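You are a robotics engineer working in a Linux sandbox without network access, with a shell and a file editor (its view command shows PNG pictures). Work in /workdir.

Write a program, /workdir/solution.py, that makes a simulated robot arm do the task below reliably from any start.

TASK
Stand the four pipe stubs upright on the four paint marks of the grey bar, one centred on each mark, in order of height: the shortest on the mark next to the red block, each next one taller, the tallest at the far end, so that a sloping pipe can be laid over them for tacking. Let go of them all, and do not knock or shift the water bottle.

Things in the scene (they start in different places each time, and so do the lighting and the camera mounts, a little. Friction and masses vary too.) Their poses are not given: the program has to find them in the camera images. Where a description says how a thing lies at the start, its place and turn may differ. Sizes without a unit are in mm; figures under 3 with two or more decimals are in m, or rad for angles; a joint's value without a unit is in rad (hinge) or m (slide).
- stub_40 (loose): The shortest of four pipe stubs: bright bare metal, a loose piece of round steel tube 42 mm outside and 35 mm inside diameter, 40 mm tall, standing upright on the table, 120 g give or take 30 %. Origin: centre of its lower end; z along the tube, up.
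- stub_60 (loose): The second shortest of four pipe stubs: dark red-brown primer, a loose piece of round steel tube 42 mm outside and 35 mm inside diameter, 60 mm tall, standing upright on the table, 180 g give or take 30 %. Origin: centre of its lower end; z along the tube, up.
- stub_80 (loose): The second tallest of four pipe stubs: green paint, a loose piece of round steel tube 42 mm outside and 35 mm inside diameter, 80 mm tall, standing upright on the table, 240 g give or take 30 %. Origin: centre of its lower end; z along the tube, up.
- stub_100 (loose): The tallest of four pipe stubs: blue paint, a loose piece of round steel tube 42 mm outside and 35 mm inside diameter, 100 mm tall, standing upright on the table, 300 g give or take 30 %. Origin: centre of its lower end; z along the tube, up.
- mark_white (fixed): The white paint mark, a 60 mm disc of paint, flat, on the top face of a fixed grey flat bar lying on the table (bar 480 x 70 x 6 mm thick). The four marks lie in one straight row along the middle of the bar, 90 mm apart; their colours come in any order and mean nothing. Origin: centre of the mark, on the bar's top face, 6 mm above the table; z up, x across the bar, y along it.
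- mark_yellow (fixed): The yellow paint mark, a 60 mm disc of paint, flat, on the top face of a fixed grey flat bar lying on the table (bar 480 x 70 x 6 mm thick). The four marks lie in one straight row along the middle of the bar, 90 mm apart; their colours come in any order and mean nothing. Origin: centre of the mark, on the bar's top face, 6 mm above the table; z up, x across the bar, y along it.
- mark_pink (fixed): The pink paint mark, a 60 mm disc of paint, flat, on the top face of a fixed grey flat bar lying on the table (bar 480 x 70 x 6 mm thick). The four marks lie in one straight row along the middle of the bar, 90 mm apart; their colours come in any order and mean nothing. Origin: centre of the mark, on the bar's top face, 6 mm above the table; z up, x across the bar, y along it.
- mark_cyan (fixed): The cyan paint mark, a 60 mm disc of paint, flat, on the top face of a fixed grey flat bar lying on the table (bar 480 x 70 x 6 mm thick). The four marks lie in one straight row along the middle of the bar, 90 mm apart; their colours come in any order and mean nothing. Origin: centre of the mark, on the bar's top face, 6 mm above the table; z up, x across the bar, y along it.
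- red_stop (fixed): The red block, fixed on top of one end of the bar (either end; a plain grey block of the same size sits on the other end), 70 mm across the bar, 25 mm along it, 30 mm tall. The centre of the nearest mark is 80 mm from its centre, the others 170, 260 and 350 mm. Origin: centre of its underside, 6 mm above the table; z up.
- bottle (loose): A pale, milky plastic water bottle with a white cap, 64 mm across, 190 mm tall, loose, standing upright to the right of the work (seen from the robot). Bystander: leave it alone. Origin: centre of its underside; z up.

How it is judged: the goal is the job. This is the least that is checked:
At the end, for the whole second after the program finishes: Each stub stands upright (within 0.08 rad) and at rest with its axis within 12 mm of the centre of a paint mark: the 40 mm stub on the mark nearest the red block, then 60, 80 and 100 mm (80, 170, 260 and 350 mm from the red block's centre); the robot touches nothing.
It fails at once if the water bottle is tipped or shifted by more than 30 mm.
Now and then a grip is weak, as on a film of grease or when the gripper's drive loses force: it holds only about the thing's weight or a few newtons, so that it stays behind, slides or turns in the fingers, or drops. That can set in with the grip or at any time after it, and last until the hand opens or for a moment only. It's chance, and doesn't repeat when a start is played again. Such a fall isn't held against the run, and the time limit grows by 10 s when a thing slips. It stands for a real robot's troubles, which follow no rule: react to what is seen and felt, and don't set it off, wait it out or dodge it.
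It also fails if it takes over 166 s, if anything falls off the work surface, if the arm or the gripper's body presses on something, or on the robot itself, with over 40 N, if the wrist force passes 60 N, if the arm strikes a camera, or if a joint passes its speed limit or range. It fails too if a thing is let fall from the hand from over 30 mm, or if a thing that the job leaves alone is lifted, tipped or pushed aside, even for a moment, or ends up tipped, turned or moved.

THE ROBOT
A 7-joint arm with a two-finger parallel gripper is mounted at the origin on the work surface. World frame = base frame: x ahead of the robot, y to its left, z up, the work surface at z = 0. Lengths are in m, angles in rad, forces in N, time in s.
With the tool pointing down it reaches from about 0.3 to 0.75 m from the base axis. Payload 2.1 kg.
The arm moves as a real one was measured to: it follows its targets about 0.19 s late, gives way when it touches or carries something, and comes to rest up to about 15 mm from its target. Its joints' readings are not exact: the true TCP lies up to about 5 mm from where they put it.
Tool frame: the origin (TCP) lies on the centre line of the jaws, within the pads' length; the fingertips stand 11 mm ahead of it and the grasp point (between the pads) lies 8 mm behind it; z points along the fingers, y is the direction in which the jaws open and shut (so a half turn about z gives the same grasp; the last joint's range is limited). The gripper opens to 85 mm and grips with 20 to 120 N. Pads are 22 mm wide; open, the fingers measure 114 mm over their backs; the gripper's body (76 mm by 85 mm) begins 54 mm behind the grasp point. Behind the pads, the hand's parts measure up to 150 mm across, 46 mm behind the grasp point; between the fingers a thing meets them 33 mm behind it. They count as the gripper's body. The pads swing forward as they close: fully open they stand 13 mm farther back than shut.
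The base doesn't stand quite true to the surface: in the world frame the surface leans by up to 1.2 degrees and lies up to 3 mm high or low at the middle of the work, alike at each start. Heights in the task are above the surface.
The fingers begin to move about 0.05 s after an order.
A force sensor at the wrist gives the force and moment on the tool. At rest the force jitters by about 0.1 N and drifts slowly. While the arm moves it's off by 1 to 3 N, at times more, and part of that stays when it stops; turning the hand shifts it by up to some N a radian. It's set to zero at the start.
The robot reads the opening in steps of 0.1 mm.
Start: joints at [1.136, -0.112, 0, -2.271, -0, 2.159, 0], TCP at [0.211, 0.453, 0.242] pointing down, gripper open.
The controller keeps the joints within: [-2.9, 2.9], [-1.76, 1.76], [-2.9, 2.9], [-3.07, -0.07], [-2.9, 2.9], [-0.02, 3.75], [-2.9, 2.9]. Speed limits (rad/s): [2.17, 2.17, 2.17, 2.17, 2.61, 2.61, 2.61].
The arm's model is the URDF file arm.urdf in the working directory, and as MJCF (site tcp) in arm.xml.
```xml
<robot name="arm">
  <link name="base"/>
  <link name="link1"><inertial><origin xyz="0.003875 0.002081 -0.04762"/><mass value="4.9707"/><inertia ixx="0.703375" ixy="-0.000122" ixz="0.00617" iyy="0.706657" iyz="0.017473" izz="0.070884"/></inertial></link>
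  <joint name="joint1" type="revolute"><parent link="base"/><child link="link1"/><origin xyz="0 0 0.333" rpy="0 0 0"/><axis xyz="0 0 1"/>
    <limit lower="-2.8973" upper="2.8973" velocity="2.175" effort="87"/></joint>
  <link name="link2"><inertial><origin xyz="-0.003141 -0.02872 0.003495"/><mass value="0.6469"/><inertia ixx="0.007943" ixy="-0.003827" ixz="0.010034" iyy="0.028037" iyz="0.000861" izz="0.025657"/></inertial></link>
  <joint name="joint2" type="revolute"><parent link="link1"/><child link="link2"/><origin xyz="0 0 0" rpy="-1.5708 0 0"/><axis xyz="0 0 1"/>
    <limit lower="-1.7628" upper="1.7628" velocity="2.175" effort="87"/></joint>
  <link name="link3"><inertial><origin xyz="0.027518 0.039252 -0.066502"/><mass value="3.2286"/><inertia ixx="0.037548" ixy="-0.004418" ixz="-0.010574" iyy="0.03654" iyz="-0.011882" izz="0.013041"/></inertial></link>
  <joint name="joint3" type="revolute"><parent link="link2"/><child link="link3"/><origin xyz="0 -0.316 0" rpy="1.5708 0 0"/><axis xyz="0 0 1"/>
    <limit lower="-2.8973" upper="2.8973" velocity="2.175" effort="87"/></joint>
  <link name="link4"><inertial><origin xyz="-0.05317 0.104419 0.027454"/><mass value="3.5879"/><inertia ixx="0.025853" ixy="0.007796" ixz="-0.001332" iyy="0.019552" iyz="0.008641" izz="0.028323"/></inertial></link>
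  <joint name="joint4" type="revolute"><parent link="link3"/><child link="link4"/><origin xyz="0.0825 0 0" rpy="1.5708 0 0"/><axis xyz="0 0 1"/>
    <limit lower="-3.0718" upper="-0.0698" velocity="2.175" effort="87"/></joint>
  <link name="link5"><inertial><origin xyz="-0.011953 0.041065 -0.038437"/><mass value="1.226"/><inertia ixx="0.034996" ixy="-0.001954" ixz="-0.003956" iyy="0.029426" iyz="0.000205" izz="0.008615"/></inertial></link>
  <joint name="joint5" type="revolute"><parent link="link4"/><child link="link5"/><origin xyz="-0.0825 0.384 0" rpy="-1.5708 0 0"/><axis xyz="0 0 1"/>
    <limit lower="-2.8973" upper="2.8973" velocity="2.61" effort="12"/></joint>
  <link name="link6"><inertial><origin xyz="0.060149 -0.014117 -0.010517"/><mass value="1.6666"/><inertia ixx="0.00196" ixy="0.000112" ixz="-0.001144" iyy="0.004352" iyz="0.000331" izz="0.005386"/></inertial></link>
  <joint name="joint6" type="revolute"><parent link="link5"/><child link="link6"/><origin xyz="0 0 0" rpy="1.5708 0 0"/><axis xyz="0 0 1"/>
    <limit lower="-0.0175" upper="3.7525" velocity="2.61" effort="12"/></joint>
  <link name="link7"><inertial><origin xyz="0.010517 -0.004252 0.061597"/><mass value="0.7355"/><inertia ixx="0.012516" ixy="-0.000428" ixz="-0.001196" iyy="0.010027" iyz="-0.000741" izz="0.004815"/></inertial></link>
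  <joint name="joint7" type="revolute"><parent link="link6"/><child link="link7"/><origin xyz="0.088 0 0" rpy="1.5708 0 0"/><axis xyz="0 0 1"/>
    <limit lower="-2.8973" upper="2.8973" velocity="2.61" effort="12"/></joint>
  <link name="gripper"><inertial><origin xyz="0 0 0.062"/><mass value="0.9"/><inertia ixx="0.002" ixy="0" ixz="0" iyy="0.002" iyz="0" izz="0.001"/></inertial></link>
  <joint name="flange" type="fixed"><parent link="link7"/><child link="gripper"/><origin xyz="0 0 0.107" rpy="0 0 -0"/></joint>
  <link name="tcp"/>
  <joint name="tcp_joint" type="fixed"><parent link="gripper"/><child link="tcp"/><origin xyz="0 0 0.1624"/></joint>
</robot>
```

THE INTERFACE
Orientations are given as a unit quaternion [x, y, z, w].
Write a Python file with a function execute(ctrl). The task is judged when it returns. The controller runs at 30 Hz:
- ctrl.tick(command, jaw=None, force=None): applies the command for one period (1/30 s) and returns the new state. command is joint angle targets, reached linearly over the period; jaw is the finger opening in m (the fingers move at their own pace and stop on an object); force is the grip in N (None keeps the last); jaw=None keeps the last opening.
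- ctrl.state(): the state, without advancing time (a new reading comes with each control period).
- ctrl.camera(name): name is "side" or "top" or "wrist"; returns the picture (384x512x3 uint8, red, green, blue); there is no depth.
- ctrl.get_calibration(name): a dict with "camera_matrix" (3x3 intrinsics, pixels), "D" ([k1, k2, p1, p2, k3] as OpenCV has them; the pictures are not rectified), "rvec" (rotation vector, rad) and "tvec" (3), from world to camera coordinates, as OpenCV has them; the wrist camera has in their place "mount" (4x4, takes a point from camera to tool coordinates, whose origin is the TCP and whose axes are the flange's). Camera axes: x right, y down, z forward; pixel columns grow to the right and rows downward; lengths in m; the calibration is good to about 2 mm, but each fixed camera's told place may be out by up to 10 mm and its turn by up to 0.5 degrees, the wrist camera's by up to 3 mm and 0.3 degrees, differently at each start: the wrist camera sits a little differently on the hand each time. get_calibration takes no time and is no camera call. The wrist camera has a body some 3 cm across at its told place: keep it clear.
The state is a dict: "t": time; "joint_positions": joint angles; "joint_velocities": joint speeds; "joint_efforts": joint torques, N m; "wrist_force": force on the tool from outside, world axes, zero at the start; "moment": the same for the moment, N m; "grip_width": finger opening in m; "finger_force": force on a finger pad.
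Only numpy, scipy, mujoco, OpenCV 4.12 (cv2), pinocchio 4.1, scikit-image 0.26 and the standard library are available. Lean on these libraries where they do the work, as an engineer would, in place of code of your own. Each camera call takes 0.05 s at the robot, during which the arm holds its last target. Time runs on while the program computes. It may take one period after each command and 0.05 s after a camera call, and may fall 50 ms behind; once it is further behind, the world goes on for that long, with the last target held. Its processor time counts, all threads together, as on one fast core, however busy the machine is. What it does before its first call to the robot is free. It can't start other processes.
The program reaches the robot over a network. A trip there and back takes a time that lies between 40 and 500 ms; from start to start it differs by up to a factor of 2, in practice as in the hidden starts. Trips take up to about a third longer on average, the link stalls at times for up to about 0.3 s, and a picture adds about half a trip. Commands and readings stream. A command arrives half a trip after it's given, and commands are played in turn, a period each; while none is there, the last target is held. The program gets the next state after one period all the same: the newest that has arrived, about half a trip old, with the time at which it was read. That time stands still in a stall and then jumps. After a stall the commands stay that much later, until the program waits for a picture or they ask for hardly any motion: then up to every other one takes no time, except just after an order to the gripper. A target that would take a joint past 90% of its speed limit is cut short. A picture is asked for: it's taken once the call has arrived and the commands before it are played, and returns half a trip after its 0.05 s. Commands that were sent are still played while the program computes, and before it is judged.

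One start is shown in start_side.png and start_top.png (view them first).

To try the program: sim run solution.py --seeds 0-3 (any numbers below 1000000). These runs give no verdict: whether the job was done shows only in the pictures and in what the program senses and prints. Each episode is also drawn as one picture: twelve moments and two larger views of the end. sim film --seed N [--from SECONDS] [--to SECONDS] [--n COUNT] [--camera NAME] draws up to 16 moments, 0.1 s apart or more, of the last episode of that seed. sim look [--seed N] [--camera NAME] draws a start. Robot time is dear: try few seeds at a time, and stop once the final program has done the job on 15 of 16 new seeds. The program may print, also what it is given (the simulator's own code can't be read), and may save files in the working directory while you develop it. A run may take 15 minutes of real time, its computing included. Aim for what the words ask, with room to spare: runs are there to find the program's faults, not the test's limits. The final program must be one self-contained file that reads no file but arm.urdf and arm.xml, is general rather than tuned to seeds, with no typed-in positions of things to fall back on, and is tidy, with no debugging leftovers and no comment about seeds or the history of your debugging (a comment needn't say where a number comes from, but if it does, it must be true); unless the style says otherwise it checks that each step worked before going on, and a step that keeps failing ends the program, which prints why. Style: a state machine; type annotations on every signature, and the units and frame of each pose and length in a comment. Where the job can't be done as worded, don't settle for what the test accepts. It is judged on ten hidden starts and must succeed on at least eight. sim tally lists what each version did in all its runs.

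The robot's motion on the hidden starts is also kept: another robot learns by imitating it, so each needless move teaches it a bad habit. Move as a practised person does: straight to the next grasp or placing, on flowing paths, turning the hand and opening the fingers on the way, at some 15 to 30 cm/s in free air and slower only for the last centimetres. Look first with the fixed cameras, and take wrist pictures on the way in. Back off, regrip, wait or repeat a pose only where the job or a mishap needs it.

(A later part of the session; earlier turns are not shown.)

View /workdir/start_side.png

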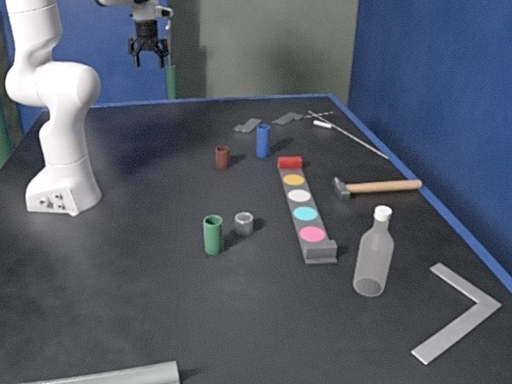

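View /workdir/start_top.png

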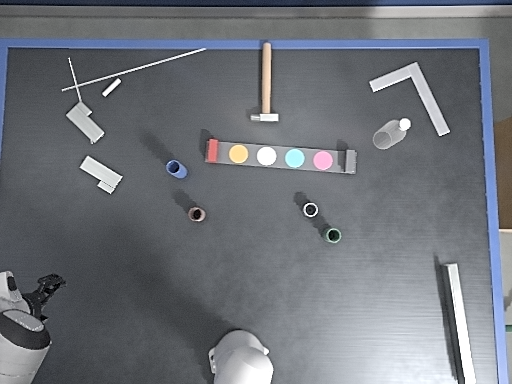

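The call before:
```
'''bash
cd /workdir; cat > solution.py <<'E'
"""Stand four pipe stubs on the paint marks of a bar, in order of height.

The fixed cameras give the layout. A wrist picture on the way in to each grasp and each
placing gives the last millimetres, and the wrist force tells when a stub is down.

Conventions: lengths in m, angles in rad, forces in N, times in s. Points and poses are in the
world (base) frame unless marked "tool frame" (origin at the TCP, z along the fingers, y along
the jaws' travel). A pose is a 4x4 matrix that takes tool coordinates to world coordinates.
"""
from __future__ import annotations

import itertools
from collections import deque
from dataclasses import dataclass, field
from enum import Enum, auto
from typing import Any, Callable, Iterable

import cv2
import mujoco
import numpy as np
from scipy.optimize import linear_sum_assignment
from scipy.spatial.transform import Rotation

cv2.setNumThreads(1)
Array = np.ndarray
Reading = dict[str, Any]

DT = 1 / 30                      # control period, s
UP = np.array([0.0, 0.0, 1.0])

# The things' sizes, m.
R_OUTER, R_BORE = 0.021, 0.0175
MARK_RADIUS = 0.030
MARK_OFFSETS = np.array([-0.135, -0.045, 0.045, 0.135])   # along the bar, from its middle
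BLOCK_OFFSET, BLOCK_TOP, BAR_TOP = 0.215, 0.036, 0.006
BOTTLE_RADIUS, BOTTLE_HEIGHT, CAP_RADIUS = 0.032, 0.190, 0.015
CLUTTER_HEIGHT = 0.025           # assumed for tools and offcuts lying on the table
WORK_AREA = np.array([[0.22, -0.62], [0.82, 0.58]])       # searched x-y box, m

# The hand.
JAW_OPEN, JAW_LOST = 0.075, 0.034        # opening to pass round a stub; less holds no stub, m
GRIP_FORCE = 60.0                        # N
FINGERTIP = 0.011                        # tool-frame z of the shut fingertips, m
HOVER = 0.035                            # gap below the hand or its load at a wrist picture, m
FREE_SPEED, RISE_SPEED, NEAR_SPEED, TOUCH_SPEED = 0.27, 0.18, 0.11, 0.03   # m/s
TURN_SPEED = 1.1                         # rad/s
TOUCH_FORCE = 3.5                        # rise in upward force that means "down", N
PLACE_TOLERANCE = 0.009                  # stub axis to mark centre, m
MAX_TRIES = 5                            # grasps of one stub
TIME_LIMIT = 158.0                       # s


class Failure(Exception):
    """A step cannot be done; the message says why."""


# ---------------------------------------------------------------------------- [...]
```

```text
   ring 40 mm stub [ 0.446 -0.074  0.07 ] [ 0.63  0.27  0.03 -0.36] [ 0.011  0.006 -0.018]
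   ring 60 mm stub [0.472 0.026 0.07 ] [ 0.    0.99 -0.52 -0.87] [ 0.075 -0.021 -0.054]
   ring 80 mm stub [ 0.536 -0.324  0.07 ] [ 0.   -0.49  0.99 -0.11] [-0.042  0.068 -0.026]
   ring 100 mm stub [0.512 0.204 0.07 ] [ 0.   -0.84  0.08  1.  ] [-0.122 -0.032  0.156]
   caps [11.72, 11.14, 10.37]
data/c_0030b4.pkl [ 0.652 -0.024  0.006] 4.62 [] [ 0.592 -0.443  0.19 ] 201 0.35
   ring 40 mm stub [ 0.472 -0.12   0.07 ] [ 0.57  0.29  0.08 -0.42] [ 0.012  0.009 -0.021]
   ring 60 mm stub [0.526 0.054 0.07 ] [ 0.    0.99 -0.47 -0.9 ] [ 0.073 -0.016 -0.057]
   ring 80 mm stub [ 0.35 -0.3   0.07] [ 0.   -0.49  0.99 -0.11] [-0.032  0.05  -0.02 ]
   ring 100 mm stub [0.358 0.32  0.07 ] [ 0.   -0.86  0.12  1.  ] [-0.134 -0.027  0.166]
   caps [11.6, 10.53, 10.52]
data/c_13ae24.pkl [ 0.606 -0.013  0.006] 1.38 [] [ 0.58  -0.419  0.19 ] 178 0.26
   ring 40 mm stub [0.43  0.096 0.07 ] [ 0.54  0.46 -0.32 -0.35] [ 0.023 -0.01  -0.012]
   ring 60 mm stub [ 0.452 -0.24   0.07 ] [ 0.    1.   -0.62 -0.81] [ 0.064 -0.025 -0.039]
   ring 80 mm stub [0.446 0.26  0.07 ] [ 0.   -0.52  0.99 -0.07] [-0.037  0.058 -0.02 ]
   ring 100 mm stub [ 0.47 -0.09  0.07] [ 0.   -0.8   0.02  1.  ] [-0.073 -0.027  0.099]
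   caps [11.62, 10.67, 10.67]
data/c_2a09cf.pkl [0.65  0.    0.006] -1.75 [] [ 0.589 -0.428  0.19 ] 154 0.24
   ring 40 mm stub [ 0.544 -0.008  0.07 ] [ 0.42  0.4   0.08 -0.57] [ 0.016  0.011 -0.028]
   ring 60 mm stub [0.414 0.296 0.07 ] [ 0.    0.99 -0.52 -0.88] [ 0.098 -0.026 -0.072]
   ring 80 mm stub [ 0.446 -0.172  0.07 ] [ 0.   -0.39  0.97 -0.22] [-0.026  0.051 -0.025]
   ring 100 mm stub [ 0.51  -0.262  0.07 ] [ 0.   -0.82  0.05  1.  ] [-0.066 -0.02   0.087]
   caps [11.62, 11.06, 10.67]
data/c_4dcf22.pkl [0.654 0.019 0.006] 1.47 [] [ 0.67  -0.383  0.19 ] 172 0.19
   ring 40 mm stub [0.394 0.356 0.07 ] [ 0.62  0.32 -0.04 -0.38] [ 0.014  0.003 -0.017]
   ring 60 mm stub [ 0.49 -0.33  0.07] [ 0.    1.   -0.54 -0.86] [ 0.079 -0.023 -0.055]
   ring 80 mm stub [0.416 0.064 0.07 ] [ 0.   -0.44  0.98 -0.17] [-0.03   0.052 -0.023]
   ring 100 mm stub [ 0.478 -0.048  0.07 ] [ 0.   -0.82  0.05  1.  ] [-0.074 -0.024  0.098]
   caps [11.76, 11.03, 10.44]
data/c_57be6a.pkl [0.627 0.01  0.006] 1.6 [] [ 0.643 -0.476  0.19 ] 146 0.21
   ring 40 mm stub [0.372 0.204 0.07 ] [ 0.61  0.38 -0.17 -0.35] [ 0.018 -0.004 -0.015]
   ring 60 mm stub [ 0.46  -0.358  0.07 ] [ 0.    1.   -0.59 -0.83] [ 0.065 -0.022 -0.042]
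   ring 80 mm stub [ 0.466 -0.016  0.07 ] [ 0.23 -0.41  0.77 -0.05] [-0.025  0.036 -0.014]
   ring 100 mm stub [0.462 0.084 0.07 ] [ 0.   -0.81  0.03  1.  ] [-0.075 -0.026  0.102]
   caps [11.64, 11.2, 10.7]
data/c_63032a.pkl [ 0.645 -0.009  0.006] -1.76 [] [ 0.631 -0.404  0.19 ] 173 0.22
   ring 40 mm stub [0.51  0.098 0.07 ] [ 0.36  0.51 -0.01 -0.64] [ 0.022  0.008 -0.03 ]
   ring 60 mm stub [ 0.44  -0.052  0.07 ] [ 0.    0.98 -0.45 -0.91] [ 0.067 -0.014 -0.054]
   ring 80 mm stub [0.368 0.316 0.07 ] [ 0.   -0.55  1.   -0.04] [-0.053  0.078 -0.025]
   ring 100 mm stub [ 0.498 -0.288  0.07 ] [ 0.   -0.85  0.11  1.  ] [-0.087 -0.019  0.106]
   caps [11.68, 11.2, 11.2]
data/c_6ad490.pkl [ 0.678 -0.006  0.006] 4.81 [] [ 0.625 -0.464  0.19 ] 157 0.21
   ring 40 mm stub [0.434 0.282 0.07 ] [ 0.43  0.46 -0.01 -0.57] [ 0.02   0.007 -0.027]
   ring 60 mm stub [ 0.43  -0.068  0.07 ] [ 0.    0.99 -0.5  -0.89] [ 0.064 -0.015 -0.047]
   ring 80 mm stub [0.432 0.1   0.07 ] [ 0.   -0.34  0.95 -0.27] [-0.024  0.051 -0.027]
   ring 100 mm stub [ 0.468 -0.258  0.07 ] [ 0.   -0.84  0.09  1.  ] [-0.081 -0.02   0.1  ]
   caps [11.47, 11.21, 10.43]
data/c_7a8596.pkl [0.622 0.059 0.006] 1.44 [] [ 0.607 -0.431  0.19 ] 202 0.22
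   ring 40 mm stub [ 0.512 -0.286  0.07 ] [ 0.32  0.55 -0.03 -0.68] [ 0.024  0.008 -0.032]
   ring 60 mm stub [0.488 0.158 0.07 ] [ 0.    0.99 -0.49 -0.89] [ 0.096 -0.023 -0.072]
   ring 80 mm stub [0.514 0.026 0.07 ] [ 0.   -0.21  0.9  -0.4 ] [-0.018  0.048 -0.033]
   ring 100 mm stub [0.362 0.28  0.07 ] [ 0.   -0.83  0.08  1.  ] [-0.113 -0.03   0.145]
   caps [11.61, 10.95, 10.93]
data/c_7b0c3b.pkl [0.651 0.089 0.006] 1.4 [] [ 0.547 -0.413  0.19 ] 150 0.22
   ring 40 mm stub [0.49  0.178 0.07 ] [ 0.59  0.23  0.13 -0.38] [ 0.009  0.011 -0.02 ]
   ring 60 mm stub [0.518 0.356 0.07 ] [ 0.    0.99 -0.51 -0.88] [ 0.107 -0.027 -0.078]
   ring 80 mm stub [ 0.412 -0.192  0.07 ] [ 0.   -0.45  0.98 -0.15] [-0.029  0.051 -0.021]
   ring 100 mm stub [ 0.396 -0.284  0.07 ] [ 0.   -0.87  0.14  0.99] [-0.079 -0.014  0.094]
   caps [11.26, 10.19, 10.01]
data/c_950fe4.pkl [ 0.573 -0.134  0.006] 1.53 [] [ 0.661 -0.41   0.19 ] 129 0.2
   ring 40 mm stub [0.486 0.138 0.07 ] [ 0.68  0.31 -0.15 -0.28] [ 0.015 -0.003 -0.011]
   ring 60 mm stub [0.342 0.274 0.07 ] [ 0.    1.   -0.59 -0.83] [ 0.107 -0.037 -0.07 ]
   ring 80 mm stub [ 0.422 -0.042  0.07 ] [ 0.31 -0.28  0.67 -0.14] [-0.018  0.034 -0.016]
   ring 100 mm stub [ 0.424 -0.286  0.07 ] [ 0.   -0.8   0.02  1.  ] [-0.072 -0.026  0.098]
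   caps [11.59, 10.36, 10.33]
data/c_9c8d98.pkl [ 0.582 -0.038  0.006] 1.42 [] [ 0.526 -0.371  0.19 ] 141 0.2
   ring 40 mm stub [0.56 0.08 0.07] [ 0.54  0.36  0.01 -0.46] [ 0.015  0.007 -0.022]
   ring 60 mm stub [0.388 0.17  0.07 ] [ 0.    0.99 -0.5  -0.89] [ 0.086 -0.022 -0.066]
   ring 80 mm stub [ 0.514 -0.404  0.07 ] [ 0.18 -0.31  0.79 -0.19] [-0.021  0.04  -0.02 ]
   ring 100 mm stub [ 0.456 -0.1    0.07 ] [ 0.   -0.83  0.08  1.  ] [-0.07  -0.019  0.089]
   caps [11.62, 10.94, 10.64]
data/c_a05cae.pkl [0.657 0.016 0.006] 4.61 [] [ 0.631 -0.392  0.19 ] 138 0.24
   ring 40 mm stub [0.536 0.058 0.07 ] [ 0.53  0.38 -0.01 -0.47] [ 0.017  0.006 -0.022]
   ring 60 mm stub [0.424 0.344 0.07 ] [ 0.    0.99 -0.53 -0.87] [ 0.102 -0.029 -0.075]
   ring 80 mm stub [ 0.394 -0.13   0.07 ] [ 0.18 -0.3   0.79 -0.2 ] [-0.019  0.041 -0.02 ]
   ring 100 mm stub [ 0.548 -0.094  0.07 ] [ 0.   -0.83  0.06  1.  ] [-0.055 -0.016  0.072]
   caps [11.31, 11.1, 10.8]
data/c_a97e40.pkl [0.639 0.    0.006] -1.62 [] [ 0.634 -0.455  0.19 ] 124 0.25
   ring 40 mm stub [0.536 0.138 0.07 ] [ 0.56  0.4  -0.09 -0.43] [ 0.018  0.001 -0.019]
   ring 60 mm stub [ 0.51  -0.074  0.07 ] [ 0.    1.   -0.54 -0.86] [ 0.063 -0.019 -0.045]
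   ring 80 mm stub [0.436 0.246 0.07 ] [ 0.   -0.54  1.   -0.05] [-0.044  0.067 -0.022]
   ring 100 mm stub [ 0.426 -0.402  0.07 ] [ 0.   -0.81  0.04  1.  ] [-0.075 -0.025  0.099]
   caps [11.53, 11.18, 10.97]
data/c_badc95.pkl [0.624 0.034 0.006] -1.76 [] [ 0.58  -0.425  0.19 ] 129 0.2
   ring 40 mm stub [0.45  0.184 0.07 ] [ 0.56  0.36 -0.02 -0.44] [ 0.016  0.005 -0.02 ]
   ring 60 mm stub [ 0.31  -0.258  0.07 ] [ 0.    1.   -0.57 -0.84] [ 0.079 -0.026 -0.053]
   ring 80 mm stub [0.456 0.048 0.07 ] [ 0.14 -0.2   0.79 -0.33] [-0.016  0.041 -0.027]
   ring 100 mm stub [ 0.57  -0.026  0.07 ] [ 0.   -0.82  0.06  1.  ] [-0.089 -0.028  0.114]
   caps [11.49, 10.47, 10.4]
data/c_d6e1ce.pkl [0.658 0.034 0.006] -1.39 [] [ 0.607 -0.44   0.19 ] 201 0.2
   ring 40 mm stub [ 0.55 -0.02  0.07] [ 0.77  0.19 -0.01 -0.23] [ 0.008  0.003 -0.011]
   ring 60 mm stub [ 0.436 -0.036  0.07 ] [ 0.    1.   -0.54 -0.86] [ 0.066 -0.019 -0.046]
   ring 80 mm stub [ 0.464 -0.26   0.07 ] [ 0.17 -0.35  0.81 -0.16] [-0.022  0.041 -0.018]
   ring 100 mm stub [0.36  0.226 0.07 ] [ 0.   -0.84  0.1   1.  ] [-0.117 -0.028  0.146]
   caps [11.58, 10.93, 10.8]
data/c_e3bcac.pkl [0.638 0.009 0.006] 1.71 [] [ 0.67  -0.431  0.19 ] 194 0.19
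   ring 40 mm stub [0.436 0.172 0.07 ] [ 0.64  0.23  0.08 -0.35] [ 0.009  0.008 -0.018]
   ring 60 mm stub [0.5  0.1  0.07] [ 0.    0.99 -0.47 -0.9 ] [ 0.08  -0.017 -0.062]
   ring 80 mm stub [ 0.488 -0.176  0.07 ] [ 0.   -0.47  0.99 -0.13] [-0.036  0.06  -0.025]
   ring 100 mm stub [ 0.394 -0.374  0.07 ] [ 0.   -0.84  0.09  1.  ] [-0.097 -0.024  0.121]
   caps [11.64, 10.97, 10.88]
data/c_e62897.pkl [0.636 0.043 0.006] 4.66 [] [ 0.55  -0.419  0.19 ] 186 0.21
   ring 40 mm stub [0.356 0.244 0.07 ] [ 0.59  0.33 -0.02 -0.41] [ 0.015  0.005 -0.019]
   ring 60 mm stub [0.486 0.064 0.07 ] [ 0.    1.   -0.54 -0.86] [ 0.074 -0.022 -0.052]
   ring 80 mm stub [ 0.432 -0.066  0.07 ] [ 0.18 -0.3   0.79 -0.2 ] [-0.02  0.04 -0.02]
   ring 100 mm stub [ 0.508 -0.188  0.07 ] [ 0.   -0.81  0.03  1.  ] [-0.069 -0.023  0.092]
   caps [11.47, 11.15, 10.93]
data/c_f45666.pkl [0.614 0.147 0.006] 1.68 [] [ 0.601 -0.452  0.19 ] 138 0.2
```

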